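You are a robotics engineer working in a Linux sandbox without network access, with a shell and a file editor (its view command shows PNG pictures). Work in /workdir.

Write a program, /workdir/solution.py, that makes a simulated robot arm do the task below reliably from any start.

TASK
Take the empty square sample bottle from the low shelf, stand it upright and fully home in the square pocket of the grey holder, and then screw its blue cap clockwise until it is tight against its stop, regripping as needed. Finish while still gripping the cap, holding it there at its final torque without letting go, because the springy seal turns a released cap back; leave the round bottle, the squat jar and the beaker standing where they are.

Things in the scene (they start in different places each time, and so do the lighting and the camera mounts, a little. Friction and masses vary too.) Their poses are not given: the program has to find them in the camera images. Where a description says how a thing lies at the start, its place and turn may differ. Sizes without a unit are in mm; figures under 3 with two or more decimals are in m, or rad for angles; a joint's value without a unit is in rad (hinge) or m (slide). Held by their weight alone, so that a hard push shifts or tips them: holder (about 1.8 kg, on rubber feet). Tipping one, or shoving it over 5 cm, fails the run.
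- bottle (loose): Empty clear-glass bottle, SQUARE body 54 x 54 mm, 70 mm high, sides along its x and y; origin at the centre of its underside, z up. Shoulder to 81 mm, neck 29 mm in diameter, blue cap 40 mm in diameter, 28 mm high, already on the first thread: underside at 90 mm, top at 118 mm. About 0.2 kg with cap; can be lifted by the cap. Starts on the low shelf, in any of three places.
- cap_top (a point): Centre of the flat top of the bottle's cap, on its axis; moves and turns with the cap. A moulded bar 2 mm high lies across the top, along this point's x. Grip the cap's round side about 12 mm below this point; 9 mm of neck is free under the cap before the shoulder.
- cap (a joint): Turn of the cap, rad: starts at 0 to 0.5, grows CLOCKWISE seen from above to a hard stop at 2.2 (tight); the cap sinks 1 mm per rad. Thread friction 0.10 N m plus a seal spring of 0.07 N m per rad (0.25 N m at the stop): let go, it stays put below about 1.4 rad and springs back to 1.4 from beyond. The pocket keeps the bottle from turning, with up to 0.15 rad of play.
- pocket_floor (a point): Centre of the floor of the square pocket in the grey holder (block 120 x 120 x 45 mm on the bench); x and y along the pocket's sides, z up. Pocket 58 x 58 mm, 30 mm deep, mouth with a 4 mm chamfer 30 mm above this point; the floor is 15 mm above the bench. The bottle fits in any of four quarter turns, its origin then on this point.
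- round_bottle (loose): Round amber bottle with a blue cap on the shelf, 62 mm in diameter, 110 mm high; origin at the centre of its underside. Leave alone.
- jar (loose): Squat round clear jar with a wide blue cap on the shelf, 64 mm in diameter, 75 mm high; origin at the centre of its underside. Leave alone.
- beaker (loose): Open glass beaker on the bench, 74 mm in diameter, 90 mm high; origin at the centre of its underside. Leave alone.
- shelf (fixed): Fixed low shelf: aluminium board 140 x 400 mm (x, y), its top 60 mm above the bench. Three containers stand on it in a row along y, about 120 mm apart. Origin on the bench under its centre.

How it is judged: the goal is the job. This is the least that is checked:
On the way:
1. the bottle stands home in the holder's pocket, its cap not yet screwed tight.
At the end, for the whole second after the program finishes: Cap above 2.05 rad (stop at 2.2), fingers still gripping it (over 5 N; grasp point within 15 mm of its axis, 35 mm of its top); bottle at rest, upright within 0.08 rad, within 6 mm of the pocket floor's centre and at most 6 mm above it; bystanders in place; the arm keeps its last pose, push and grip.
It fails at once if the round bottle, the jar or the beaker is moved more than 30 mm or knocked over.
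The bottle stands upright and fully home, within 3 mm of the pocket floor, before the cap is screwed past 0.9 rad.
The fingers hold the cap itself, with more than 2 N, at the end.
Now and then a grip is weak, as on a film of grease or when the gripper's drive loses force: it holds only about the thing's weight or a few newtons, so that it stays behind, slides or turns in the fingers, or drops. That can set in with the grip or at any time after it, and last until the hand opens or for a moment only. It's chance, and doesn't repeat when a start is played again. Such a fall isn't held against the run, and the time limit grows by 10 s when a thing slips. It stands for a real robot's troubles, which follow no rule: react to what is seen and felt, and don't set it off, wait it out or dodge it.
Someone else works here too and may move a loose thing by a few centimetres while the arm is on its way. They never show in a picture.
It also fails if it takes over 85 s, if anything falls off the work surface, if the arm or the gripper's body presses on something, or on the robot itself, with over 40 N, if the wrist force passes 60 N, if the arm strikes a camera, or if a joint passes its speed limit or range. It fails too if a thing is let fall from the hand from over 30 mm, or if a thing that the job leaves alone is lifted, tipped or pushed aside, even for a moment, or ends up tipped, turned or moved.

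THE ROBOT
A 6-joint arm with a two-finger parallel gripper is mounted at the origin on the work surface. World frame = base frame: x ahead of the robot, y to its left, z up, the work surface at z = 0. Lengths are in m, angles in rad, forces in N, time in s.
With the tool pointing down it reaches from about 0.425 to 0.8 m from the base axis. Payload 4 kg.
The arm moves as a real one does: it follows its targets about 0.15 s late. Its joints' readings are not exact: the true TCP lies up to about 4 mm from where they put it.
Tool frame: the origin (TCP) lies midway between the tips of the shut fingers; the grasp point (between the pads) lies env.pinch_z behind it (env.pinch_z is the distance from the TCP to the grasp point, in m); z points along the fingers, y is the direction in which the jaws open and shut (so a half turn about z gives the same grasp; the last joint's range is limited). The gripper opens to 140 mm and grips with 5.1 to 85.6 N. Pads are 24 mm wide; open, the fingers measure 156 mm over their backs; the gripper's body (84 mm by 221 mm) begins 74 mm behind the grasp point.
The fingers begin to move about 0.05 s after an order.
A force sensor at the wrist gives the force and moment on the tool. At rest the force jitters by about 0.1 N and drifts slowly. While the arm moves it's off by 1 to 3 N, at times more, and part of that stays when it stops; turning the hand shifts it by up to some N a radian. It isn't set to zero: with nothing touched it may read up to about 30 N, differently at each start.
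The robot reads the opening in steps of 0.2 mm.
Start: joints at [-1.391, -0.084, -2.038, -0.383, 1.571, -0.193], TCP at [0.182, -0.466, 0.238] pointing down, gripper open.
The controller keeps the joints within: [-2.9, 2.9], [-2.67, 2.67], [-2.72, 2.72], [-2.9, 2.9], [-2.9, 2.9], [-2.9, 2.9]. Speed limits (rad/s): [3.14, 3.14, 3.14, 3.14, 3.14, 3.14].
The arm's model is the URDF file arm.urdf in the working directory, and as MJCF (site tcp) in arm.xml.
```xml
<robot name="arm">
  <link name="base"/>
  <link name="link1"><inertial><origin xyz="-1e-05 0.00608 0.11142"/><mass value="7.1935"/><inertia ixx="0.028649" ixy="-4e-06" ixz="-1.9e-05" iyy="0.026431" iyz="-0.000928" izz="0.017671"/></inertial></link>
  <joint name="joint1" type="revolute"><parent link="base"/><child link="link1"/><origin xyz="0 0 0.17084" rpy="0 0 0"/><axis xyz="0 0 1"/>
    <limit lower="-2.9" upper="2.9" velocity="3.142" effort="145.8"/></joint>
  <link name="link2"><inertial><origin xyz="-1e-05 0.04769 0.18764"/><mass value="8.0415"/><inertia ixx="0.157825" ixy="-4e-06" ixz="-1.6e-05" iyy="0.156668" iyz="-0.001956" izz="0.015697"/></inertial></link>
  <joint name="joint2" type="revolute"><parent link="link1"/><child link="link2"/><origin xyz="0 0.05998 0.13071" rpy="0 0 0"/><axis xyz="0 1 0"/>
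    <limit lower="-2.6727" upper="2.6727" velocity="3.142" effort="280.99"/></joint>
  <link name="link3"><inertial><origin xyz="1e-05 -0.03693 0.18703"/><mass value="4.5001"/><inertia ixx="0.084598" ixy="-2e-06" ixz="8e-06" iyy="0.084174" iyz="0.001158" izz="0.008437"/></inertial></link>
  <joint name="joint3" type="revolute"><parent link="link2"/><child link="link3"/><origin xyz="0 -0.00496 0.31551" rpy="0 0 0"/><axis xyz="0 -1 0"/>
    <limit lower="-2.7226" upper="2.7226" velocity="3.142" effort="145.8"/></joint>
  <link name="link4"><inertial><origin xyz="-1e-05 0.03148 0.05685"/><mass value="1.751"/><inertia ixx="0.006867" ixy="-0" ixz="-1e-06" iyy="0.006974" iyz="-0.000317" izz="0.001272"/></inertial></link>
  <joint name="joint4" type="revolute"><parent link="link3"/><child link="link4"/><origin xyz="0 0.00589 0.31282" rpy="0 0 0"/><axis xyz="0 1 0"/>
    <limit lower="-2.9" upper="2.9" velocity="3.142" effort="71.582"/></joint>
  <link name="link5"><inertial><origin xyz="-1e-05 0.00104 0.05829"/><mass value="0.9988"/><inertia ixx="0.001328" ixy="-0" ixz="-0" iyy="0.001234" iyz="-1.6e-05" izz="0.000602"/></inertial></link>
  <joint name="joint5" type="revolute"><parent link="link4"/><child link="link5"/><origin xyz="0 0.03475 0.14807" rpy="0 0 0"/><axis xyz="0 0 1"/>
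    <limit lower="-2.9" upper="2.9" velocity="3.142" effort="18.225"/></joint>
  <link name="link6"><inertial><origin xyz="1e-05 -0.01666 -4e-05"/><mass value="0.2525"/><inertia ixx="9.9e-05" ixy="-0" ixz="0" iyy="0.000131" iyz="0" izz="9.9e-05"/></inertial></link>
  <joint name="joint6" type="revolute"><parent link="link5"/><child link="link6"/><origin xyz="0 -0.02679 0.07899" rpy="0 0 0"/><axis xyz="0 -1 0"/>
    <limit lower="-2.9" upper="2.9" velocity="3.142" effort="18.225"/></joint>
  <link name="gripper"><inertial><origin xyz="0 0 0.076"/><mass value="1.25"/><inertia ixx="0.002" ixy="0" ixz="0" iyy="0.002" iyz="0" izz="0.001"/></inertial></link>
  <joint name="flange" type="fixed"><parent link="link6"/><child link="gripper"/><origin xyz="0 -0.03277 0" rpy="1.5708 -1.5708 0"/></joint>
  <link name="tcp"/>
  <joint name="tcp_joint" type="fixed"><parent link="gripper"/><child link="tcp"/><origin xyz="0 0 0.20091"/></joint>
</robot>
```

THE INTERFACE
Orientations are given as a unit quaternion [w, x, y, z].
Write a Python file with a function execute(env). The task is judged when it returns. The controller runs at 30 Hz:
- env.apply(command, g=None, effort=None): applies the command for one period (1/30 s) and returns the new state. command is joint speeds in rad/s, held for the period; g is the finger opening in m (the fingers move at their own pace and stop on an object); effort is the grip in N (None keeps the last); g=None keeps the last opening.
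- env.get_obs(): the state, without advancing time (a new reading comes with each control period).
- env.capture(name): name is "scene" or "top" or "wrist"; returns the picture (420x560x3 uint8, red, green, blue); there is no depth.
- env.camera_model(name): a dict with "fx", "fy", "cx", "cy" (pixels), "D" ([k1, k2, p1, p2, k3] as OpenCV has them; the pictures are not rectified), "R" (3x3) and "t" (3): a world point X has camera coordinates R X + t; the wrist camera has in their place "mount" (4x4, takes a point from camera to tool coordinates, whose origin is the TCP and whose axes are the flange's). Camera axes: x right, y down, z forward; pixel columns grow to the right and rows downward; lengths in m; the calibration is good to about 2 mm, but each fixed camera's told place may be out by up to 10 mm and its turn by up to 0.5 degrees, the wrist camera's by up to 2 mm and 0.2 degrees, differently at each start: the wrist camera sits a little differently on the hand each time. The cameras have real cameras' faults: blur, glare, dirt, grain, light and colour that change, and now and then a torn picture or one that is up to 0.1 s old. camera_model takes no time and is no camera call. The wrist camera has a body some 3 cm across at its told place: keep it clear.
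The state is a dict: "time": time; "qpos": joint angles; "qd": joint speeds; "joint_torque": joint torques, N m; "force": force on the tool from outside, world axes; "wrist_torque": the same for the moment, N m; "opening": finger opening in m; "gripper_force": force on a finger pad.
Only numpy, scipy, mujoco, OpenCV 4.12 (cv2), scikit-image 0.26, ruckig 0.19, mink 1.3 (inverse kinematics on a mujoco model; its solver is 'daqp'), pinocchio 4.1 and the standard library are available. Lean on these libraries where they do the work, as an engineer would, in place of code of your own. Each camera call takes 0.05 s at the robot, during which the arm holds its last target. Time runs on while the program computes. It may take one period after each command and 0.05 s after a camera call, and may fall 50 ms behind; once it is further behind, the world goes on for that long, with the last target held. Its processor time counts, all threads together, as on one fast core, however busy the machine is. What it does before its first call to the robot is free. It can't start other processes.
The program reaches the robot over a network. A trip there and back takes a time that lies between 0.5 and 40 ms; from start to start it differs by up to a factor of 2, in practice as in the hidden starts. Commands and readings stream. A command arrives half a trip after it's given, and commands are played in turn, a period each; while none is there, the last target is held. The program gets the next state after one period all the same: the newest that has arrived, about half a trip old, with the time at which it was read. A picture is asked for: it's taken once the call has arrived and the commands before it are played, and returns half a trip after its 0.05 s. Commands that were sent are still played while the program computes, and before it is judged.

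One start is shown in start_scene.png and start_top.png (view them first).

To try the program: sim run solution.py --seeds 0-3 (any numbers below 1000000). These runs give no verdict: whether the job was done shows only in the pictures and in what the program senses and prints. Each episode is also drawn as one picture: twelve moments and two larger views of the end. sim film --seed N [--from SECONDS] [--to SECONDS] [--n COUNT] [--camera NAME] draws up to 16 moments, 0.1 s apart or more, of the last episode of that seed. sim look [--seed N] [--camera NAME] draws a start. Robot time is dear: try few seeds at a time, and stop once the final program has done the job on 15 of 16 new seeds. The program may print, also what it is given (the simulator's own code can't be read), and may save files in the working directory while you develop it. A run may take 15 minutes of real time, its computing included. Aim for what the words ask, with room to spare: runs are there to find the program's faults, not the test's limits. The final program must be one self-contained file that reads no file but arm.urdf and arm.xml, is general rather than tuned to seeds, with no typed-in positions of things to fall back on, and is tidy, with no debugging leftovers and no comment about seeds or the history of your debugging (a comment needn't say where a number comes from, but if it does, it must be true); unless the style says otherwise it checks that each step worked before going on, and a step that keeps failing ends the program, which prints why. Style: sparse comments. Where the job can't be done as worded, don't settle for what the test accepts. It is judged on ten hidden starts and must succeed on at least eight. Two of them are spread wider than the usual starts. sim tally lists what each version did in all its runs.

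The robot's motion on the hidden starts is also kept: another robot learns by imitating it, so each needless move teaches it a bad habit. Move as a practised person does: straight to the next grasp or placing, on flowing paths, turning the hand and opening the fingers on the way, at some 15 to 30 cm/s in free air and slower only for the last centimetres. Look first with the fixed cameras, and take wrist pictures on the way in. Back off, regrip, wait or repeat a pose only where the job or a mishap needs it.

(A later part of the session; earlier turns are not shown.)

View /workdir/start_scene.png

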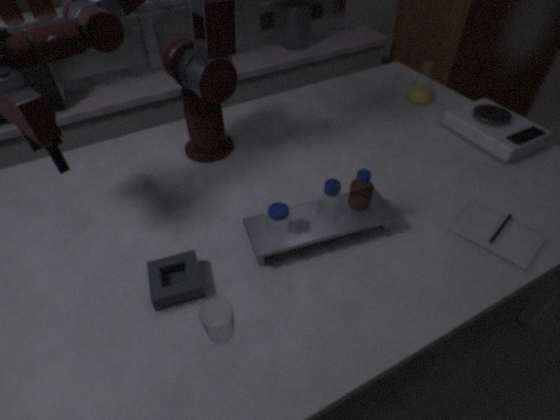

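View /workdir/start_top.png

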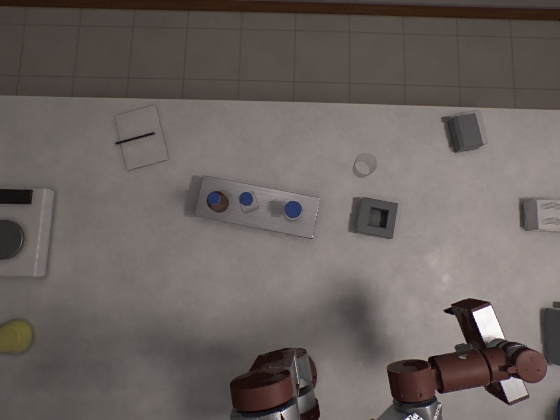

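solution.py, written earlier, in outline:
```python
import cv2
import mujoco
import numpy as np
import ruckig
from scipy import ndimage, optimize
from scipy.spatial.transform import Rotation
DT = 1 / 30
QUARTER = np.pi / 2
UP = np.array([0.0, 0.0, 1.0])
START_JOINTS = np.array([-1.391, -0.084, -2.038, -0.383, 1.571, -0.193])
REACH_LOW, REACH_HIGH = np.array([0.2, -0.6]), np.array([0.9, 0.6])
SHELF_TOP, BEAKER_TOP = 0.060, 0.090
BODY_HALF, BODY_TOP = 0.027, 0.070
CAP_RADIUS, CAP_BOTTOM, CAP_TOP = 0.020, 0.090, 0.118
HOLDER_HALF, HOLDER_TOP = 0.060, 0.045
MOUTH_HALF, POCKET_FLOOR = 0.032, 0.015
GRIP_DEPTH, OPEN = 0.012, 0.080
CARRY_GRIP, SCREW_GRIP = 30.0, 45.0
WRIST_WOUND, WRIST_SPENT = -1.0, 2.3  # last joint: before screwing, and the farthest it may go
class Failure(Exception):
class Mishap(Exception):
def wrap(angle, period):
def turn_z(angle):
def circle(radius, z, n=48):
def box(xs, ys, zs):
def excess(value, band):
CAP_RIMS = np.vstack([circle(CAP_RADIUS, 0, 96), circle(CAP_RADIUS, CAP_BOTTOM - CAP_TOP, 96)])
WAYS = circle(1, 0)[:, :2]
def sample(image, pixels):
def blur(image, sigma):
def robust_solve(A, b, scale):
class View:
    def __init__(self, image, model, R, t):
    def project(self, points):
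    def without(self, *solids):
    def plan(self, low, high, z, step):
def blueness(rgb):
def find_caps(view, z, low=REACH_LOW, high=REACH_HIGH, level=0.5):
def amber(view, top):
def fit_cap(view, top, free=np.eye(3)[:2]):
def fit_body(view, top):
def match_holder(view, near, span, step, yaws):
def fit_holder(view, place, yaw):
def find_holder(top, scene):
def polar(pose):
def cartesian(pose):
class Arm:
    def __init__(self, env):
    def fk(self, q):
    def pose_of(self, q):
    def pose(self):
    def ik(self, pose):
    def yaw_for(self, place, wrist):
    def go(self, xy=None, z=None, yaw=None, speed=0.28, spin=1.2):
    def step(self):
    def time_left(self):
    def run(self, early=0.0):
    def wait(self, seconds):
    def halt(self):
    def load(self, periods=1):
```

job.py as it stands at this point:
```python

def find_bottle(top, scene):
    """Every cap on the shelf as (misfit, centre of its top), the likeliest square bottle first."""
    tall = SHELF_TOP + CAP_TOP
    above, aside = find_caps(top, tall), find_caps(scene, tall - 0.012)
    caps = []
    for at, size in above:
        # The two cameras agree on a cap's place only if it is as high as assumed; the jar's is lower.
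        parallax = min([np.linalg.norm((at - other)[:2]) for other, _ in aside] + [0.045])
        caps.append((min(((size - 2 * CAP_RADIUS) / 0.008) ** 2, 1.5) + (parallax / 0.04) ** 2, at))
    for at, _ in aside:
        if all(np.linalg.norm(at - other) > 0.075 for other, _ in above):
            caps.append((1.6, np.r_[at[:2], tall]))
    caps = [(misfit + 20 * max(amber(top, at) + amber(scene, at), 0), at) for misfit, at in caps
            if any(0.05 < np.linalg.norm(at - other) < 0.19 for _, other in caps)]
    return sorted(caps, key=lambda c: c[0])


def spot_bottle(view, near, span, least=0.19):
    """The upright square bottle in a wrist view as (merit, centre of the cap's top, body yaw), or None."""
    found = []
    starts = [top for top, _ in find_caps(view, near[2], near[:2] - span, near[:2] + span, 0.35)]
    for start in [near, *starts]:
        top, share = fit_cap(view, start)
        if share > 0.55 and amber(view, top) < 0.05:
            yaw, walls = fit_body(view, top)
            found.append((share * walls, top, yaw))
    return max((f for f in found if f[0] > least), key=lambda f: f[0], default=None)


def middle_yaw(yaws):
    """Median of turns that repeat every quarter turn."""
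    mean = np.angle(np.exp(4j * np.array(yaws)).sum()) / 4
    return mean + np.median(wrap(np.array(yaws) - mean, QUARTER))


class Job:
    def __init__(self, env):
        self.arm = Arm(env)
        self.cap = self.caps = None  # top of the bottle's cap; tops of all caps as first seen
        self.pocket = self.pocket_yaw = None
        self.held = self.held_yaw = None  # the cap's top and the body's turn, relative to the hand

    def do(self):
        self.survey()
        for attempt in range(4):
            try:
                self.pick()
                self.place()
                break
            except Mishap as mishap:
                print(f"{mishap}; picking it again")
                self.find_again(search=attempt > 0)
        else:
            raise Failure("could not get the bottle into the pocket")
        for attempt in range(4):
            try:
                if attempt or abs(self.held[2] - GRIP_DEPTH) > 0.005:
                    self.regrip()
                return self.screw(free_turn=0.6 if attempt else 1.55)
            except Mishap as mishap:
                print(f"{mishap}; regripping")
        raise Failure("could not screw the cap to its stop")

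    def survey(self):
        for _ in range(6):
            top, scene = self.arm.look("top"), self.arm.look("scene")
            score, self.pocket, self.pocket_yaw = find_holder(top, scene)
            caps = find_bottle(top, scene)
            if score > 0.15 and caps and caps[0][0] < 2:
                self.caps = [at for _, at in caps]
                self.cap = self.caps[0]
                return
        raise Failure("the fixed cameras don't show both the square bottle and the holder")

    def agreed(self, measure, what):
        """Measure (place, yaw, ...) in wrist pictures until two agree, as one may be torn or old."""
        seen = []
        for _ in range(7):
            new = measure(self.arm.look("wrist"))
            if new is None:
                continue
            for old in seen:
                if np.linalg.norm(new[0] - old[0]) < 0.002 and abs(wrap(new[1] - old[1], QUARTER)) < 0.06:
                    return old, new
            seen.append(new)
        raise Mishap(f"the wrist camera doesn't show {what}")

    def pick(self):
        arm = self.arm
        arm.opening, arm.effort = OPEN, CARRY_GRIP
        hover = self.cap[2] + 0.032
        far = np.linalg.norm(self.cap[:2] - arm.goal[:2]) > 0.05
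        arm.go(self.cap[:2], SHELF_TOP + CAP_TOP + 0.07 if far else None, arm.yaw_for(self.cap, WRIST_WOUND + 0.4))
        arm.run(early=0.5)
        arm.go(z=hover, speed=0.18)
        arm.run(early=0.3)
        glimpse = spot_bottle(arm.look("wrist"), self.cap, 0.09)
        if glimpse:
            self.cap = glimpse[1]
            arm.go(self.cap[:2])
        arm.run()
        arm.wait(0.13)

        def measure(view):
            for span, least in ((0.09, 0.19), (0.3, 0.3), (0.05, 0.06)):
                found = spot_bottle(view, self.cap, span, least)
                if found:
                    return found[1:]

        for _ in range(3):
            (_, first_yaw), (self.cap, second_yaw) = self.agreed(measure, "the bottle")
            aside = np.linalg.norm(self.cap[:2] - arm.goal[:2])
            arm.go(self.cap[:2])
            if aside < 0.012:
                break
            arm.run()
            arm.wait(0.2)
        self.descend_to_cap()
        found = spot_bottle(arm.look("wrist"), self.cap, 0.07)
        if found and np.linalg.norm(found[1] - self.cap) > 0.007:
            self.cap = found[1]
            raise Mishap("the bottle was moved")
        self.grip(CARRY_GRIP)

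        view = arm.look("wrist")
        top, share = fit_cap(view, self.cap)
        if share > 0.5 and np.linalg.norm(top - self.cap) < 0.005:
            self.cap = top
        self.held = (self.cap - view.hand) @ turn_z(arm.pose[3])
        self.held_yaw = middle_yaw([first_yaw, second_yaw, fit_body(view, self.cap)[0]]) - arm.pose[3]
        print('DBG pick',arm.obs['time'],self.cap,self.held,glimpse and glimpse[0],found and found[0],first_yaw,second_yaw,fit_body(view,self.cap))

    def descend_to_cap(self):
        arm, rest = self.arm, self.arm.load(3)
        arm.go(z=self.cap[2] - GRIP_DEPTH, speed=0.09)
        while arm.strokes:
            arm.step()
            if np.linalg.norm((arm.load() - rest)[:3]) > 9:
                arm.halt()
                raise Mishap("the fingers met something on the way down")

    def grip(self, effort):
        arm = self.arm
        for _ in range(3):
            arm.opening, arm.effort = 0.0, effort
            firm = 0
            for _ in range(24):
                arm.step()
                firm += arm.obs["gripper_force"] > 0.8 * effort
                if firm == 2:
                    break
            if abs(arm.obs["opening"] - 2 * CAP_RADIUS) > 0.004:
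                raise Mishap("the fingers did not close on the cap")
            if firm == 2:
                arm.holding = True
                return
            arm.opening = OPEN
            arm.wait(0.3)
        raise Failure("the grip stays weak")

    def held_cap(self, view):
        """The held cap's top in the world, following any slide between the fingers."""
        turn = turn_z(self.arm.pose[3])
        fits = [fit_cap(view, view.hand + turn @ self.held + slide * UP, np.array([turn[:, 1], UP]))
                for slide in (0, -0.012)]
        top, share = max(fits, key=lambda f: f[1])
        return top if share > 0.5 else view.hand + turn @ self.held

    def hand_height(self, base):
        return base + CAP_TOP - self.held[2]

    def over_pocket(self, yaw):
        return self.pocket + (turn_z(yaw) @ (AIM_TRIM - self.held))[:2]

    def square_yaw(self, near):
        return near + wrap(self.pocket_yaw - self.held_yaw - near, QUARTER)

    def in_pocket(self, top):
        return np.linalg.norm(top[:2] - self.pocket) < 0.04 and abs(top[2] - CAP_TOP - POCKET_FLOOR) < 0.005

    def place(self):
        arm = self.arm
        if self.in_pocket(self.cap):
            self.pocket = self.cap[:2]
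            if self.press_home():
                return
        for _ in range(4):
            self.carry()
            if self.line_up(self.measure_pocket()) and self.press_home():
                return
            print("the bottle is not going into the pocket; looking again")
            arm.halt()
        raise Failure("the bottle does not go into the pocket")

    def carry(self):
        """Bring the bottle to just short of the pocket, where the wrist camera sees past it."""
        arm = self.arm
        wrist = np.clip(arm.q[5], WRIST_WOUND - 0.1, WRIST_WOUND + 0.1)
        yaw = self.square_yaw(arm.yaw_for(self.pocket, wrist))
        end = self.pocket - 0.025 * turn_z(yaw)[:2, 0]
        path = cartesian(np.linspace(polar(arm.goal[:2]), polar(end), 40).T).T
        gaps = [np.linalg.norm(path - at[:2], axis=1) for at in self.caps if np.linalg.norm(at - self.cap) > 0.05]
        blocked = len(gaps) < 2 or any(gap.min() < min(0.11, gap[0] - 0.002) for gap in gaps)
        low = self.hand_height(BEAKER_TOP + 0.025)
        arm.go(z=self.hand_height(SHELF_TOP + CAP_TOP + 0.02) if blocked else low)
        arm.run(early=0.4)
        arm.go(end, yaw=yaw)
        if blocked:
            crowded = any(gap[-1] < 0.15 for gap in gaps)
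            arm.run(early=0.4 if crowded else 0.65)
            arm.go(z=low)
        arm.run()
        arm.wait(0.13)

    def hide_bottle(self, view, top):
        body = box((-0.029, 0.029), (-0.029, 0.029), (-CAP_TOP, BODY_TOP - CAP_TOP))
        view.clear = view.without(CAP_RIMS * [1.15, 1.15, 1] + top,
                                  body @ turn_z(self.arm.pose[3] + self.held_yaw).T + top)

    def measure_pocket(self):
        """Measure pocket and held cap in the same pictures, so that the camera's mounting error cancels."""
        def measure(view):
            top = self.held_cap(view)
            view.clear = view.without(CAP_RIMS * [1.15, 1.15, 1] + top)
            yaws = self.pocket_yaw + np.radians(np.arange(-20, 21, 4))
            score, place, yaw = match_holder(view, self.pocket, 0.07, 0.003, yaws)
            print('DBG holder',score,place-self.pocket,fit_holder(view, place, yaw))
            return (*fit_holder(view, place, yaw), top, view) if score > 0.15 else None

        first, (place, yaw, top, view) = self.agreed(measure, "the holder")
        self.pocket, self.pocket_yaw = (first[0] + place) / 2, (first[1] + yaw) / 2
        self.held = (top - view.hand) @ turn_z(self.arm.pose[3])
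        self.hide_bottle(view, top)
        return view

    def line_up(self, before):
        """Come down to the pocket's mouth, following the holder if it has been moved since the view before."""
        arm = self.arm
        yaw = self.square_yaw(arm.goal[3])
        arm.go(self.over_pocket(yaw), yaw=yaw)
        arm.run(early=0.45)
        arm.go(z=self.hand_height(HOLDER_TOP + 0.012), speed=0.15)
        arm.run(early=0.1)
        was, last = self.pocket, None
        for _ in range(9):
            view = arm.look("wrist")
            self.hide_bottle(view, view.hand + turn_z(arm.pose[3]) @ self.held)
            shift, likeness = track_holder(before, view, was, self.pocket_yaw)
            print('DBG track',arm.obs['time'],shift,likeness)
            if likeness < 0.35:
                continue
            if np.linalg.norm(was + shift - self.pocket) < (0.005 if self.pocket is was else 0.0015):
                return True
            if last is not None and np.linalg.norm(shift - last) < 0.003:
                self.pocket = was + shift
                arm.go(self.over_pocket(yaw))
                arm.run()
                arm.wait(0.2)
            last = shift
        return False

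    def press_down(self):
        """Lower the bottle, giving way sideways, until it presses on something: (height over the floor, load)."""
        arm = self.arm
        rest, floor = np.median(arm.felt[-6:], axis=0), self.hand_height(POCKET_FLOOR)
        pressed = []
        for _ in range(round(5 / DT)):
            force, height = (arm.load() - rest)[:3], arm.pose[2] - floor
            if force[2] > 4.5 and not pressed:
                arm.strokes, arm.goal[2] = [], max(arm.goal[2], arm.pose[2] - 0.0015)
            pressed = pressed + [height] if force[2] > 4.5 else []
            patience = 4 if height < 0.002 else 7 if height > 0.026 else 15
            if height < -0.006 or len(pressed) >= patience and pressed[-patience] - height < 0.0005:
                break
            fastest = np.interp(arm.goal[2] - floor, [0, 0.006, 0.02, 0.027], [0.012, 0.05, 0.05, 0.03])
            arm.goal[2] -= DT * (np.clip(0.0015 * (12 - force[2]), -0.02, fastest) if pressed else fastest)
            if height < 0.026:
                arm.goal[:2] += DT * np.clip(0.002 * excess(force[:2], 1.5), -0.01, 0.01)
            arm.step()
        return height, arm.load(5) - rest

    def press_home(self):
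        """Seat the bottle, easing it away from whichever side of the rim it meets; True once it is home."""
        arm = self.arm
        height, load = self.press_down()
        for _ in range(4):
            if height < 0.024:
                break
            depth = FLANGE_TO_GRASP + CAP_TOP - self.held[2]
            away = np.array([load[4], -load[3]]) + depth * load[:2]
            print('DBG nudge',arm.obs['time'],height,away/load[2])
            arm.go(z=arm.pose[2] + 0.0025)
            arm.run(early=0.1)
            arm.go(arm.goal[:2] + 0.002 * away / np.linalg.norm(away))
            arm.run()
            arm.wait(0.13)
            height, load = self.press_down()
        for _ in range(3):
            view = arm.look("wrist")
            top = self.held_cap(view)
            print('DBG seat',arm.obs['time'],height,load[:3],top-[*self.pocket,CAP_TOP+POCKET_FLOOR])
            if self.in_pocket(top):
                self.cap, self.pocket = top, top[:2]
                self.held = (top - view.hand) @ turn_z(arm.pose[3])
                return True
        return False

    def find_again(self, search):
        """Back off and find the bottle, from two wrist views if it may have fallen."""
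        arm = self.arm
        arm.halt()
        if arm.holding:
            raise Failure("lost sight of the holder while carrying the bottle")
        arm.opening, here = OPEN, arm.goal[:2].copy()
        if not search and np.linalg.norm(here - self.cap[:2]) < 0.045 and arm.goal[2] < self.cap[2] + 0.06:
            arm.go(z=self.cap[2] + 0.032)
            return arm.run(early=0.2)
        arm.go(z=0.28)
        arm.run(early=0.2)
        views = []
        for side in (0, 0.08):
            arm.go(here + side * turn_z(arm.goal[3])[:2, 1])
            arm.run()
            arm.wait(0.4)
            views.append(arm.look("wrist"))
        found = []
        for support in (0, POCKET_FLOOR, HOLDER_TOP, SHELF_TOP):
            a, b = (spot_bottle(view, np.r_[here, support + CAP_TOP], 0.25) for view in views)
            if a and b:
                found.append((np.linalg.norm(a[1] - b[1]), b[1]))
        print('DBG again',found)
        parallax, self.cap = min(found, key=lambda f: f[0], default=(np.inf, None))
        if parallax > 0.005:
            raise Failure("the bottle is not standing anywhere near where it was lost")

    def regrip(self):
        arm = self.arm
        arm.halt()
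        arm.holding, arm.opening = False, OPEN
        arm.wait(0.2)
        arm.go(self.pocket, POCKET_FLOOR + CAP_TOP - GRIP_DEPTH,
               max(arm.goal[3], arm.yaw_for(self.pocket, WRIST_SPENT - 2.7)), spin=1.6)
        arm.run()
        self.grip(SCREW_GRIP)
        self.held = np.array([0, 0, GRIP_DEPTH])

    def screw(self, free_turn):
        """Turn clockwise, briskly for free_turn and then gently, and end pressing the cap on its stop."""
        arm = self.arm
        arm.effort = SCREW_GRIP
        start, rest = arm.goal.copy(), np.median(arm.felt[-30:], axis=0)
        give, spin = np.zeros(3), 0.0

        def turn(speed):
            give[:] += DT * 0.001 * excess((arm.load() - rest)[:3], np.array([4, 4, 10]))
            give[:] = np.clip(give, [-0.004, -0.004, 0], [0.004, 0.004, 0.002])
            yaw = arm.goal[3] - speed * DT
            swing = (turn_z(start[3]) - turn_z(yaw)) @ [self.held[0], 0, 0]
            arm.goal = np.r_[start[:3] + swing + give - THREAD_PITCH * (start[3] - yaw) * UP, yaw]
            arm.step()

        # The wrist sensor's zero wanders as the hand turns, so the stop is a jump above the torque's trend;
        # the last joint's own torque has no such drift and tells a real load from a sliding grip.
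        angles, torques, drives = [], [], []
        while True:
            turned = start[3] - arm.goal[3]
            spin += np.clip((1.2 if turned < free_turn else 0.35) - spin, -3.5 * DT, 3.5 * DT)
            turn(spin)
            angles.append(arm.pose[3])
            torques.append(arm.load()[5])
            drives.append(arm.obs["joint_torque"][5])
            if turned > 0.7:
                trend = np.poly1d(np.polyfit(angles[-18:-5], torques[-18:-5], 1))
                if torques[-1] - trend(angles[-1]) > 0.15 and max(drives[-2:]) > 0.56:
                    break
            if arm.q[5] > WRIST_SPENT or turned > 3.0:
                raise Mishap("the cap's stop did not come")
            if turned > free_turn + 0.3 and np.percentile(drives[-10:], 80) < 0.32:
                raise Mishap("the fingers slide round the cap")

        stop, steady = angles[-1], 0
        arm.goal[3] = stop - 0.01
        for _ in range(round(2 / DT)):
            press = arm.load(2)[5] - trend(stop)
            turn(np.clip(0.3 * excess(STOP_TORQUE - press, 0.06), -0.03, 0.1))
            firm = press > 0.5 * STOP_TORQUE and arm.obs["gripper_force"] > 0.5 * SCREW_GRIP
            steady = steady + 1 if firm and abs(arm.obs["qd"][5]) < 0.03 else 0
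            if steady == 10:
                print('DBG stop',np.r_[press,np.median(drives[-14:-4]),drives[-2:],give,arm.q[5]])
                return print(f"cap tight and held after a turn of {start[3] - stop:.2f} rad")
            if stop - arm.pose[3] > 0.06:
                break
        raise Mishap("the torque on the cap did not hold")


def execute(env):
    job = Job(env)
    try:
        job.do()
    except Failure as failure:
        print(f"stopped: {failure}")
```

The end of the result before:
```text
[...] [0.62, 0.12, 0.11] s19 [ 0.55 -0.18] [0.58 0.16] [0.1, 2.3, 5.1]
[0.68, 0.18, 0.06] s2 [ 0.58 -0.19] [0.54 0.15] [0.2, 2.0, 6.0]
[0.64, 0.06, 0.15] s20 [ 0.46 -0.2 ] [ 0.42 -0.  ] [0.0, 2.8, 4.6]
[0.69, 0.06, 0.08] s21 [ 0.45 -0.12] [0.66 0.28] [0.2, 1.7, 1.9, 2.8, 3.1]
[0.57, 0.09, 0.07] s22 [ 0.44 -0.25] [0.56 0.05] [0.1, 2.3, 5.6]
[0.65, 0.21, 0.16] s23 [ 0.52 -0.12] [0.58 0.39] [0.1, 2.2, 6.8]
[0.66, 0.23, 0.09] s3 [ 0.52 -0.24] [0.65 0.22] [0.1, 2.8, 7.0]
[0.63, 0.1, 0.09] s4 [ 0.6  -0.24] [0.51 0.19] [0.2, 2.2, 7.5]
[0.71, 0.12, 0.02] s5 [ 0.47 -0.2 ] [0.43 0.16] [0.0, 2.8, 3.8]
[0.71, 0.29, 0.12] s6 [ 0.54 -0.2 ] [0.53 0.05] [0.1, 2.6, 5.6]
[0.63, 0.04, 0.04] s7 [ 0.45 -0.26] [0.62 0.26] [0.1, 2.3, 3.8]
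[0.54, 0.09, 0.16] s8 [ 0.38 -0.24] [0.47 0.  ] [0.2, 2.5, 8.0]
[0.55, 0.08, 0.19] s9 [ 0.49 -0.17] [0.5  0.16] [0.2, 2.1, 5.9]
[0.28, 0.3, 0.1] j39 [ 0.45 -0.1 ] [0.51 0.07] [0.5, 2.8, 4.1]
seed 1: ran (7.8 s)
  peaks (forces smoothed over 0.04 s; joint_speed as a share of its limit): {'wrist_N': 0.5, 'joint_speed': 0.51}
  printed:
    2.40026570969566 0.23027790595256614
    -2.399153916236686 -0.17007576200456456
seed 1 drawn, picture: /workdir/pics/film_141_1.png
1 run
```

```bash
cd /workdir; cat head.py job.py | grep -v "print('DBG" > solution.py; python3 -c "import solution"; awk 'length>120' solution.py; sed -n '/-- the job/,$p' solution.py; sim run solution.py --seeds 200-215 > final1.txt; sed 's/peaks.*limit)//' final1.txt | grep -v printed
```

```text
# ---------------------------------------------------------------- the job

def find_bottle(top, scene):
    """Every cap on the shelf as (misfit, centre of its top), the likeliest square bottle first."""
    tall = SHELF_TOP + CAP_TOP
    above, aside = find_caps(top, tall), find_caps(scene, tall - 0.012)
    caps = []
    for at, size in above:
        # The two cameras agree on a cap's place only if it is as high as assumed; the jar's is lower.
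        parallax = min([np.linalg.norm((at - other)[:2]) for other, _ in aside] + [0.045])
        caps.append((min(((size - 2 * CAP_RADIUS) / 0.008) ** 2, 1.5) + (parallax / 0.04) ** 2, at))
    for at, _ in aside:
        if all(np.linalg.norm(at - other) > 0.075 for other, _ in above):
            caps.append((1.6, np.r_[at[:2], tall]))
    caps = [(misfit + 20 * max(amber(top, at) + amber(scene, at), 0), at) for misfit, at in caps
            if any(0.05 < np.linalg.norm(at - other) < 0.19 for _, other in caps)]
    return sorted(caps, key=lambda c: c[0])


def spot_bottle(view, near, span, least=0.19):
    """The upright square bottle in a wrist view as (merit, centre of the cap's top, body yaw), or None."""
    found = []
    starts = [top for top, _ in find_caps(view, near[2], near[:2] - span, near[:2] + span, 0.35)]
    for start in [near, *starts]:
        top, share = fit_cap(view, start)
        if share > 0.55 and amber(view, top) < 0.05:
            yaw, walls = fit_body(view, top)
            found.append((share * walls, top, yaw))
    return max((f for f in found if f[0] > least), key=lambda f: f[0], default=None)


def middle_yaw(yaws):
    """Median of turns that repeat every quarter turn."""
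    mean = np.angle(np.exp(4j * np.array(yaws)).sum()) / 4
    return mean + np.median(wrap(np.array(yaws) - mean, QUARTER))


class Job:
    def __init__(self, env):
        self.arm = Arm(env)
        self.cap = self.caps = None  # top of the bottle's cap; tops of all caps as first seen
        self.pocket = self.pocket_yaw = None
        self.held = self.held_yaw = None  # the cap's top and the body's turn, relative to the hand

    def do(self):
        self.survey()
        for attempt in range(4):
            try:
                self.pick()
                self.place()
                break
            except Mishap as mishap:
                print(f"{mishap}; picking it again")
                self.find_again(search=attempt > 0)
        else:
            raise Failure("could not get the bottle into the pocket")
        for attempt in range(4):
            try:
                if attempt or abs(self.held[2] - GRIP_DEPTH) > 0.005:
                    self.regrip()
                return self.screw(free_turn=0.6 if attempt else 1.55)
            except Mishap as mishap:
                print(f"{mishap}; regripping")
        raise Failure("could not screw the cap to its stop")

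    def survey(self):
        for _ in range(6):
            top, scene = self.arm.look("top"), self.arm.look("scene")
            score, self.pocket, self.pocket_yaw = find_holder(top, scene)
            caps = find_bottle(top, scene)
            if score > 0.15 and caps and caps[0][0] < 2:
                self.caps = [at for _, at in caps]
                self.cap = self.caps[0]
                return
        raise Failure("the fixed cameras don't show both the square bottle and the holder")

    def agreed(self, measure, what):
        """Measure (place, yaw, ...) in wrist pictures until two agree, as one may be torn or old."""
        seen = []
        for _ in range(7):
            new = measure(self.arm.look("wrist"))
            if new is None:
                continue
            for old in seen:
                if np.linalg.norm(new[0] - old[0]) < 0.002 and abs(wrap(new[1] - old[1], QUARTER)) < 0.06:
                    return old, new
            seen.append(new)
        raise Mishap(f"the wrist camera doesn't show {what}")

    def pick(self):
        arm = self.arm
        arm.opening, arm.effort = OPEN, CARRY_GRIP
        hover = self.cap[2] + 0.032
        far = np.linalg.norm(self.cap[:2] - arm.goal[:2]) > 0.05
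        arm.go(self.cap[:2], SHELF_TOP + CAP_TOP + 0.07 if far else None, arm.yaw_for(self.cap, WRIST_WOUND + 0.4))
        arm.run(early=0.5)
        arm.go(z=hover, speed=0.18)
        arm.run(early=0.3)
        glimpse = spot_bottle(arm.look("wrist"), self.cap, 0.09)
        if glimpse:
            self.cap = glimpse[1]
            arm.go(self.cap[:2])
        arm.run()
        arm.wait(0.13)

        def measure(view):
            for span, least in ((0.09, 0.19), (0.3, 0.3), (0.05, 0.06)):
                found = spot_bottle(view, self.cap, span, least)
                if found:
                    return found[1:]

        for _ in range(3):
            (_, first_yaw), (self.cap, second_yaw) = self.agreed(measure, "the bottle")
            aside = np.linalg.norm(self.cap[:2] - arm.goal[:2])
            arm.go(self.cap[:2])
            if aside < 0.012:
                break
            arm.run()
            arm.wait(0.2)
        self.descend_to_cap()
        found = spot_bottle(arm.look("wrist"), self.cap, 0.07)
        if found and np.linalg.norm(found[1] - self.cap) > 0.007:
            self.cap = found[1]
            raise Mishap("the bottle was moved")
        self.grip(CARRY_GRIP)

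        view = arm.look("wrist")
        top, share = fit_cap(view, self.cap)
        if share > 0.5 and np.linalg.norm(top - self.cap) < 0.005:
            self.cap = top
        self.held = (self.cap - view.hand) @ turn_z(arm.pose[3])
        self.held_yaw = middle_yaw([first_yaw, second_yaw, fit_body(view, self.cap)[0]]) - arm.pose[3]

    def descend_to_cap(self):
        arm, rest = self.arm, self.arm.load(3)
        arm.go(z=self.cap[2] - GRIP_DEPTH, speed=0.09)
        while arm.strokes:
            arm.step()
            if np.linalg.norm((arm.load() - rest)[:3]) > 9:
                arm.halt()
                raise Mishap("the fingers met something on the way down")

    def grip(self, effort):
        arm = self.arm
        for _ in range(3):
            arm.opening, arm.effort = 0.0, effort
            firm = 0
            for _ in range(24):
                arm.step()
                firm += arm.obs["gripper_force"] > 0.8 * effort
                if firm == 2:
                    break
            if abs(arm.obs["opening"] - 2 * CAP_RADIUS) > 0.004:
                raise Mishap("the fingers did not close on the cap")
            if firm == 2:
                arm.holding = True
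                return
            arm.opening = OPEN
            arm.wait(0.3)
        raise Failure("the grip stays weak")

    def held_cap(self, view):
        """The held cap's top in the world, following any slide between the fingers."""
        turn = turn_z(self.arm.pose[3])
        fits = [fit_cap(view, view.hand + turn @ self.held + slide * UP, np.array([turn[:, 1], UP]))
                for slide in (0, -0.012)]
        top, share = max(fits, key=lambda f: f[1])
        return top if share > 0.5 else view.hand + turn @ self.held

    def hand_height(self, base):
        return base + CAP_TOP - self.held[2]

    def over_pocket(self, yaw):
        return self.pocket + (turn_z(yaw) @ (AIM_TRIM - self.held))[:2]

    def square_yaw(self, near):
        return near + wrap(self.pocket_yaw - self.held_yaw - near, QUARTER)

    def in_pocket(self, top):
        return np.linalg.norm(top[:2] - self.pocket) < 0.04 and abs(top[2] - CAP_TOP - POCKET_FLOOR) < 0.005

    def place(self):
        arm = self.arm
        if self.in_pocket(self.cap):
            self.pocket = self.cap[:2]
            if self.press_home():
                return
        for _ in range(4):
            self.carry()
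            if self.line_up(self.measure_pocket()) and self.press_home():
                return
            print("the bottle is not going into the pocket; looking again")
            arm.halt()
        raise Failure("the bottle does not go into the pocket")

    def carry(self):
        """Bring the bottle to just short of the pocket, where the wrist camera sees past it."""
        arm = self.arm
        wrist = np.clip(arm.q[5], WRIST_WOUND - 0.1, WRIST_WOUND + 0.1)
        yaw = self.square_yaw(arm.yaw_for(self.pocket, wrist))
        end = self.pocket - 0.025 * turn_z(yaw)[:2, 0]
        path = cartesian(np.linspace(polar(arm.goal[:2]), polar(end), 40).T).T
        gaps = [np.linalg.norm(path - at[:2], axis=1) for at in self.caps if np.linalg.norm(at - self.cap) > 0.05]
        blocked = len(gaps) < 2 or any(gap.min() < min(0.11, gap[0] - 0.002) for gap in gaps)
        low = self.hand_height(BEAKER_TOP + 0.025)
        arm.go(z=self.hand_height(SHELF_TOP + CAP_TOP + 0.02) if blocked else low)
        arm.run(early=0.4)
        arm.go(end, yaw=yaw)
        if blocked:
            crowded = any(gap[-1] < 0.15 for gap in gaps)
            arm.run(early=0.4 if crowded else 0.65)
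            arm.go(z=low)
        arm.run()
        arm.wait(0.13)

    def hide_bottle(self, view, top):
        body = box((-0.029, 0.029), (-0.029, 0.029), (-CAP_TOP, BODY_TOP - CAP_TOP))
        view.clear = view.without(CAP_RIMS * [1.15, 1.15, 1] + top,
                                  body @ turn_z(self.arm.pose[3] + self.held_yaw).T + top)

    def measure_pocket(self):
        """Measure pocket and held cap in the same pictures, so that the camera's mounting error cancels."""
        def measure(view):
            top = self.held_cap(view)
            view.clear = view.without(CAP_RIMS * [1.15, 1.15, 1] + top)
            yaws = self.pocket_yaw + np.radians(np.arange(-20, 21, 4))
            score, place, yaw = match_holder(view, self.pocket, 0.07, 0.003, yaws)
            return (*fit_holder(view, place, yaw), top, view) if score > 0.15 else None

        first, (place, yaw, top, view) = self.agreed(measure, "the holder")
        self.pocket, self.pocket_yaw = (first[0] + place) / 2, (first[1] + yaw) / 2
        self.held = (top - view.hand) @ turn_z(self.arm.pose[3])
        self.hide_bottle(view, top)
        return view

    def line_up(self, before):
        """Come down to the pocket's mouth, following the holder if it has been moved since the view before."""
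        arm = self.arm
        yaw = self.square_yaw(arm.goal[3])
        arm.go(self.over_pocket(yaw), yaw=yaw)
        arm.run(early=0.45)
        arm.go(z=self.hand_height(HOLDER_TOP + 0.012), speed=0.15)
        arm.run(early=0.1)
        was, last = self.pocket, None
        for _ in range(9):
            view = arm.look("wrist")
            self.hide_bottle(view, view.hand + turn_z(arm.pose[3]) @ self.held)
            shift, likeness = track_holder(before, view, was, self.pocket_yaw)
            if likeness < 0.35:
                continue
            if np.linalg.norm(was + shift - self.pocket) < (0.005 if self.pocket is was else 0.0015):
                return True
            if last is not None and np.linalg.norm(shift - last) < 0.003:
                self.pocket = was + shift
                arm.go(self.over_pocket(yaw))
                arm.run()
                arm.wait(0.2)
            last = shift
        return False

    def press_down(self):
        """Lower the bottle, giving way sideways, until it presses on something: (height over the floor, load)."""
        arm = self.arm
        rest, floor = np.median(arm.felt[-6:], axis=0), self.hand_height(POCKET_FLOOR)
        pressed = []
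        for _ in range(round(5 / DT)):
            force, height = (arm.load() - rest)[:3], arm.pose[2] - floor
            if force[2] > 4.5 and not pressed:
                arm.strokes, arm.goal[2] = [], max(arm.goal[2], arm.pose[2] - 0.0015)
            pressed = pressed + [height] if force[2] > 4.5 else []
            patience = 4 if height < 0.002 else 7 if height > 0.026 else 15
            if height < -0.006 or len(pressed) >= patience and pressed[-patience] - height < 0.0005:
                break
            fastest = np.interp(arm.goal[2] - floor, [0, 0.006, 0.02, 0.027], [0.012, 0.05, 0.05, 0.03])
            arm.goal[2] -= DT * (np.clip(0.0015 * (12 - force[2]), -0.02, fastest) if pressed else fastest)
            if height < 0.026:
                arm.goal[:2] += DT * np.clip(0.002 * excess(force[:2], 1.5), -0.01, 0.01)
            arm.step()
        return height, arm.load(5) - rest

    def press_home(self):
        """Seat the bottle, easing it away from whichever side of the rim it meets; True once it is home."""
        arm = self.arm
        height, load = self.press_down()
        for _ in range(4):
            if height < 0.024:
                break
            depth = FLANGE_TO_GRASP + CAP_TOP - self.held[2]
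            away = np.array([load[4], -load[3]]) + depth * load[:2]
            arm.go(z=arm.pose[2] + 0.0025)
            arm.run(early=0.1)
            arm.go(arm.goal[:2] + 0.002 * away / np.linalg.norm(away))
            arm.run()
            arm.wait(0.13)
            height, load = self.press_down()
        for _ in range(3):
            view = arm.look("wrist")
            top = self.held_cap(view)
            if self.in_pocket(top):
                self.cap, self.pocket = top, top[:2]
                self.held = (top - view.hand) @ turn_z(arm.pose[3])
                return True
        return False

    def find_again(self, search):
        """Back off and find the bottle, from two wrist views if it may have fallen."""
        arm = self.arm
        arm.halt()
        if arm.holding:
            raise Failure("lost sight of the holder while carrying the bottle")
        arm.opening, here = OPEN, arm.goal[:2].copy()
        if not search and np.linalg.norm(here - self.cap[:2]) < 0.045 and arm.goal[2] < self.cap[2] + 0.06:
            arm.go(z=self.cap[2] + 0.032)
            return arm.run(early=0.2)
        arm.go(z=0.28)
        arm.run(early=0.2)
        views = []
        for side in (0, 0.08):
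            arm.go(here + side * turn_z(arm.goal[3])[:2, 1])
            arm.run()
            arm.wait(0.4)
            views.append(arm.look("wrist"))
        found = []
        for support in (0, POCKET_FLOOR, HOLDER_TOP, SHELF_TOP):
            a, b = (spot_bottle(view, np.r_[here, support + CAP_TOP], 0.25) for view in views)
            if a and b:
                found.append((np.linalg.norm(a[1] - b[1]), b[1]))
        parallax, self.cap = min(found, key=lambda f: f[0], default=(np.inf, None))
        if parallax > 0.005:
            raise Failure("the bottle is not standing anywhere near where it was lost")

    def regrip(self):
        arm = self.arm
        arm.halt()
        arm.holding, arm.opening = False, OPEN
        arm.wait(0.2)
        arm.go(self.pocket, POCKET_FLOOR + CAP_TOP - GRIP_DEPTH,
               max(arm.goal[3], arm.yaw_for(self.pocket, WRIST_SPENT - 2.7)), spin=1.6)
        arm.run()
        self.grip(SCREW_GRIP)
        self.held = np.array([0, 0, GRIP_DEPTH])

    def screw(self, free_turn):
        """Turn clockwise, briskly for free_turn and then gently, and end pressing the cap on its stop."""
        arm = self.arm
        arm.effort = SCREW_GRIP
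        start, rest = arm.goal.copy(), np.median(arm.felt[-30:], axis=0)
        give, spin = np.zeros(3), 0.0

        def turn(speed):
            give[:] += DT * 0.001 * excess((arm.load() - rest)[:3], np.array([4, 4, 10]))
            give[:] = np.clip(give, [-0.004, -0.004, 0], [0.004, 0.004, 0.002])
            yaw = arm.goal[3] - speed * DT
            swing = (turn_z(start[3]) - turn_z(yaw)) @ [self.held[0], 0, 0]
            arm.goal = np.r_[start[:3] + swing + give - THREAD_PITCH * (start[3] - yaw) * UP, yaw]
            arm.step()

        # The wrist sensor's zero wanders as the hand turns, so the stop is a jump above the torque's trend;
        # the last joint's own torque has no such drift and tells a real load from a sliding grip.
        angles, torques, drives = [], [], []
        while True:
            turned = start[3] - arm.goal[3]
            spin += np.clip((1.2 if turned < free_turn else 0.35) - spin, -3.5 * DT, 3.5 * DT)
            turn(spin)
            angles.append(arm.pose[3])
            torques.append(arm.load()[5])
            drives.append(arm.obs["joint_torque"][5])
            if turned > 0.7:
                trend = np.poly1d(np.polyfit(angles[-18:-5], torques[-18:-5], 1))
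                if torques[-1] - trend(angles[-1]) > 0.15 and max(drives[-2:]) > 0.56:
                    break
            if arm.q[5] > WRIST_SPENT or turned > 3.0:
                raise Mishap("the cap's stop did not come")
            if turned > free_turn + 0.3 and np.percentile(drives[-10:], 80) < 0.32:
                raise Mishap("the fingers slide round the cap")

        stop, steady = angles[-1], 0
        arm.goal[3] = stop - 0.01
        for _ in range(round(2 / DT)):
            press = arm.load(2)[5] - trend(stop)
            turn(np.clip(0.3 * excess(STOP_TORQUE - press, 0.06), -0.03, 0.1))
            firm = press > 0.5 * STOP_TORQUE and arm.obs["gripper_force"] > 0.5 * SCREW_GRIP
            steady = steady + 1 if firm and abs(arm.obs["qd"][5]) < 0.03 else 0
            if steady == 10:
                return print(f"cap tight and held after a turn of {start[3] - stop:.2f} rad")
            if stop - arm.pose[3] > 0.06:
                break
        raise Mishap("the torque on the cap did not hold")


def execute(env):
    job = Job(env)
    try:
        job.do()
    except Failure as failure:
        print(f"stopped: {failure}")
seed 200: ran (14.92 s, 0.06 s of it while the program computed)
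  : {'wrist_N': 11.17, 'joint_speed': 0.38}
    cap tight and held after a turn of 2.11 rad
seed 201: ran (14.29 s, 0.06 s of it while the program computed)
  : {'wrist_N': 10.66, 'joint_speed': 0.38}
    cap tight and held after a turn of 2.01 rad
seed 202: ran (14.85 s, 0.07 s of it while the program computed)
  : {'wrist_N': 9.02, 'joint_speed': 0.38}
    cap tight and held after a turn of 1.98 rad
seed 203: ran (18.87 s, 0.06 s of it while the program computed)
  : {'wrist_N': 10.88, 'joint_speed': 0.38}; upsets: ['holder was moved 23 mm at 10.3 s']
    cap tight and held after a turn of 2.07 rad
seed 204: ran (14.67 s)
  : {'wrist_N': 9.45, 'joint_speed': 0.38}
    cap tight and held after a turn of 1.84 rad
seed 205: ran (13.62 s, 0.05 s of it while the program computed)
  : {'wrist_N': 10.32, 'joint_speed': 0.38}; upsets: ['holder was moved 21 mm at 7.2 s']
    cap tight and held after a turn of 1.78 rad
seed 206: ran (19.02 s, 0.05 s of it while the program computed)
  : {'wrist_N': 11.77, 'joint_speed': 0.38}; upsets: ['holder was moved 22 mm at 9.7 s']
    cap tight and held after a turn of 1.78 rad
seed 207: ran (14.39 s, 0.06 s of it while the program computed)
  : {'wrist_N': 10.84, 'joint_speed': 0.38}; upsets: ['holder was moved 16 mm at 1.3 s']
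    cap tight and held after a turn of 1.81 rad
seed 208: ran (15.53 s)
  : {'wrist_N': 12.47, 'joint_speed': 0.38}
    cap tight and held after a turn of 1.87 rad
seed 209: ran (15.6 s)
  : {'wrist_N': 10.4, 'joint_speed': 0.38}
    cap tight and held after a turn of 1.93 rad
seed 210: ran (14.73 s)
  : {'wrist_N': 11.34, 'joint_speed': 0.38}; upsets: ['holder was moved 23 mm at 8.0 s']
    cap tight and held after a turn of 1.82 rad
seed 211: ran (15.42 s, 0.05 s of it while the program computed)
  : {'wrist_N': 13.32, 'joint_speed': 0.38}; upsets: ['holder was moved 22 mm at 8.2 s']
    cap tight and held after a turn of 1.83 rad
seed 212: ran (14.32 s)
  : {'wrist_N': 7.54, 'joint_speed': 0.38}
    cap tight and held after a turn of 2.25 rad
seed 213: ran (16.77 s)
  : {'wrist_N': 11.2, 'joint_speed': 0.38}
    cap tight and held after a turn of 2.17 rad
seed 214: ran (16.76 s, 0.05 s of it while the program computed)
  : {'wrist_N': 9.93, 'joint_speed': 0.39}; upsets: ['holder was moved 24 mm at 1.7 s']
    cap tight and held after a turn of 2.22 rad
seed 215: ran (16.69 s, 0.06 s of it while the program computed)
  : {'wrist_N': 12.02, 'joint_speed': 0.38}; upsets: ['holder was moved 25 mm at 1.5 s']
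    cap tight and held after a turn of 2.20 rad
seed 200 drawn, picture: /workdir/pics/film_157_200.png
seed 201 drawn, picture: /workdir/pics/film_157_201.png
seed 202 drawn, picture: /workdir/pics/film_157_202.png
seed 203 drawn, picture: /workdir/pics/film_157_203.png
seed 204 drawn, picture: /workdir/pics/film_157_204.png
seed 205 drawn, picture: /workdir/pics/film_157_205.png
seed 206 drawn, picture: /workdir/pics/film_157_206.png
seed 207 drawn, picture: /workdir/pics/film_157_207.png
seed 208 drawn, picture: /workdir/pics/film_157_208.png
seed 209 drawn, picture: /workdir/pics/film_157_209.png
seed 210 drawn, picture: /workdir/pics/film_157_210.png
seed 211 drawn, picture: /workdir/pics/film_157_211.png
seed 212 drawn, picture: /workdir/pics/film_157_212.png
seed 213 drawn, picture: /workdir/pics/film_157_213.png
seed 214 drawn, picture: /workdir/pics/film_157_214.png
seed 215 drawn, picture: /workdir/pics/film_157_215.png
16 run
```

```bash
cd /workdir; python3 - <<'E'
import cv2,numpy as np
R=[]
for s in range(200,216):
    m=cv2.imread(f'pics/film_157_{s}.png')[675:]
    R.append(np.hstack([cv2.resize(m[100:360,170:430],(200,200)),cv2.resize(m[130:330,720:1060],(340,200))]))
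R+=[R[0]*0]*2
cv2.imwrite('pics/a.png',np.vstack([np.hstack(R[i:i+3]) for i in range(0,18,3)]))
E
sim tally | tail -8; grep -c DBG solution.py
```

View /workdir/pics/a.png

```text
version 11, dev.py: 1 runs, on seeds 29; peak wrist force 8 N, highest fall 0 mm, largest shift of a thing to be left alone 0 mm
version 12, dev.py: 1 runs, on seeds 37; peak wrist force 8 N, highest fall 0 mm, largest shift of a thing to be left alone 0 mm
version 13, dev.py: 3 runs, on seeds 38-40; peak wrist force 11 N, highest fall 0 mm, largest shift of a thing to be left alone 0 mm
version 14, dev.py: 4 runs, on seeds 41-44; peak wrist force 9 N, highest fall 166 mm, largest shift of a thing to be left alone 51 mm
version 15, dev.py: 2 runs, on seeds 45-46; peak wrist force 5 N, highest fall 51 mm, largest shift of a thing to be left alone 0 mm
version 16, probe.py: 60 runs, on seeds 100-159; peak wrist force 0 N, highest fall 0 mm, largest shift of a thing to be left alone 0 mm
version 17, dev.py: 1 runs, on seeds 1; peak wrist force 0 N, highest fall 0 mm, largest shift of a thing to be left alone 0 mm
version 18, solution.py as it stands: 16 runs, on seeds 200-215; peak wrist force 13 N, highest fall 0 mm, largest shift of a thing to be left alone 0 mm
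0
```

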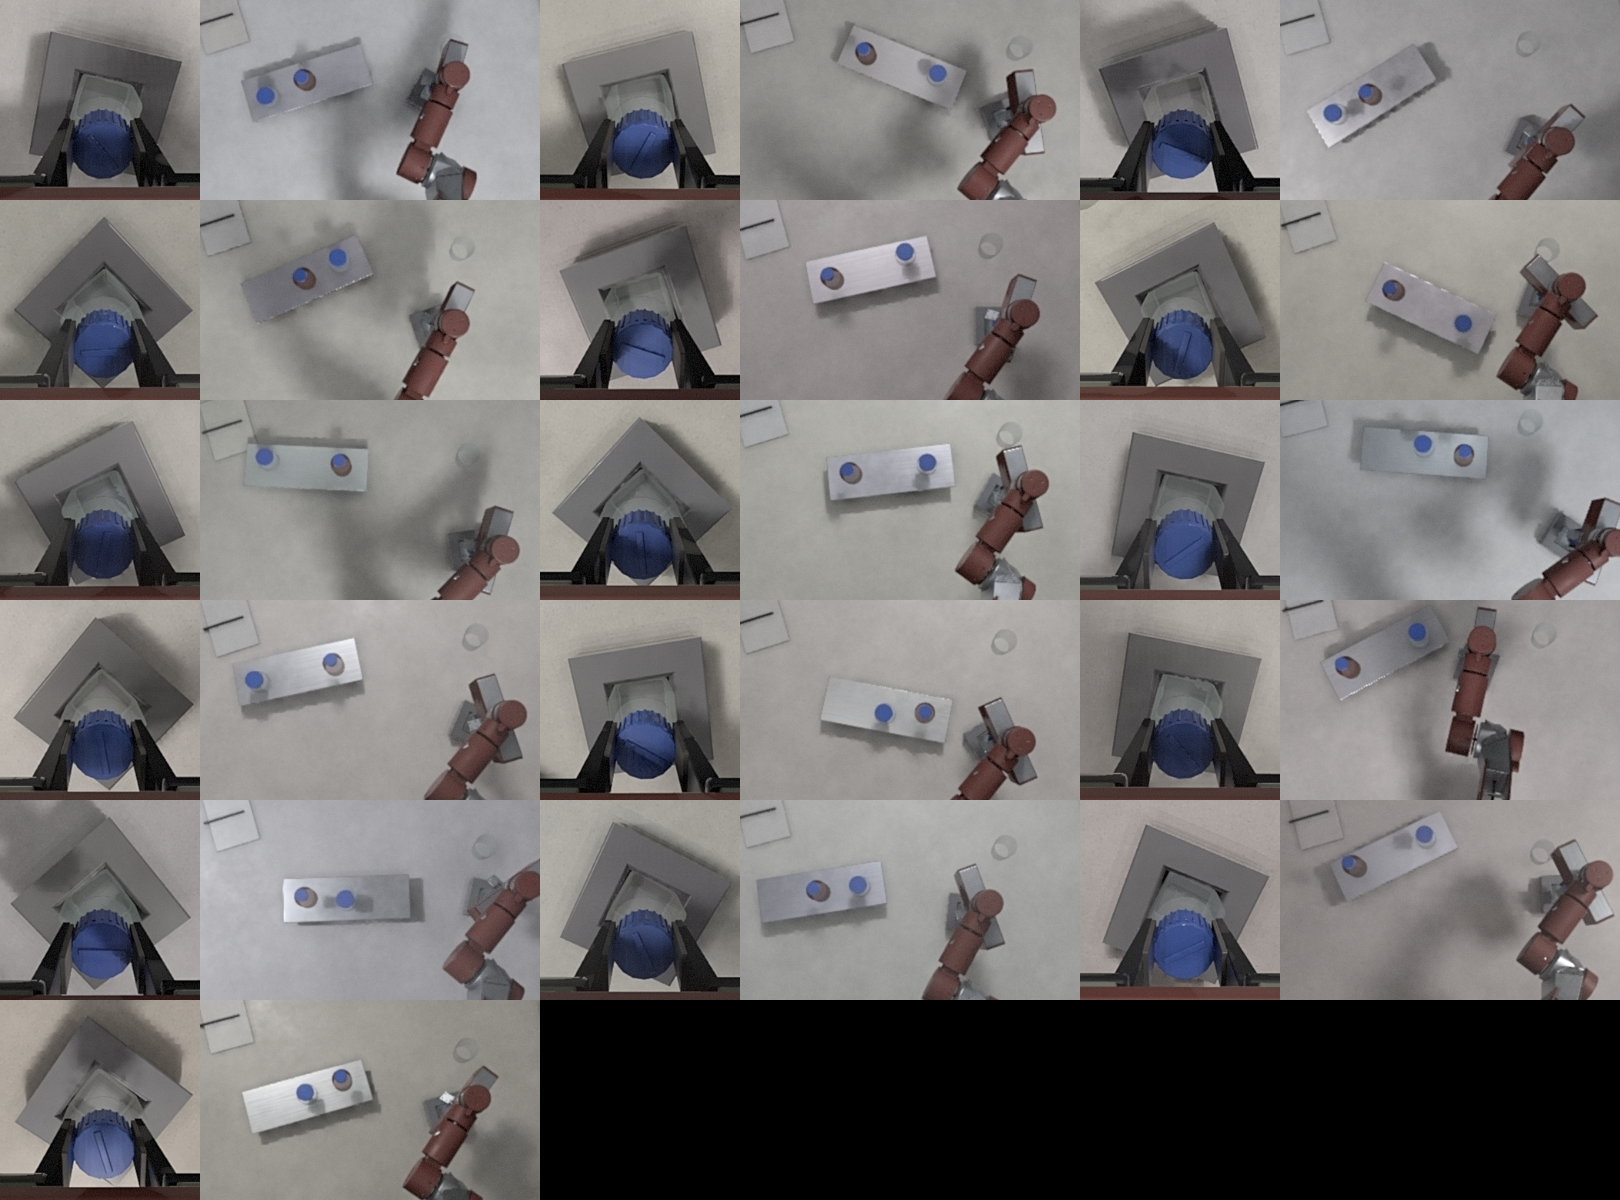

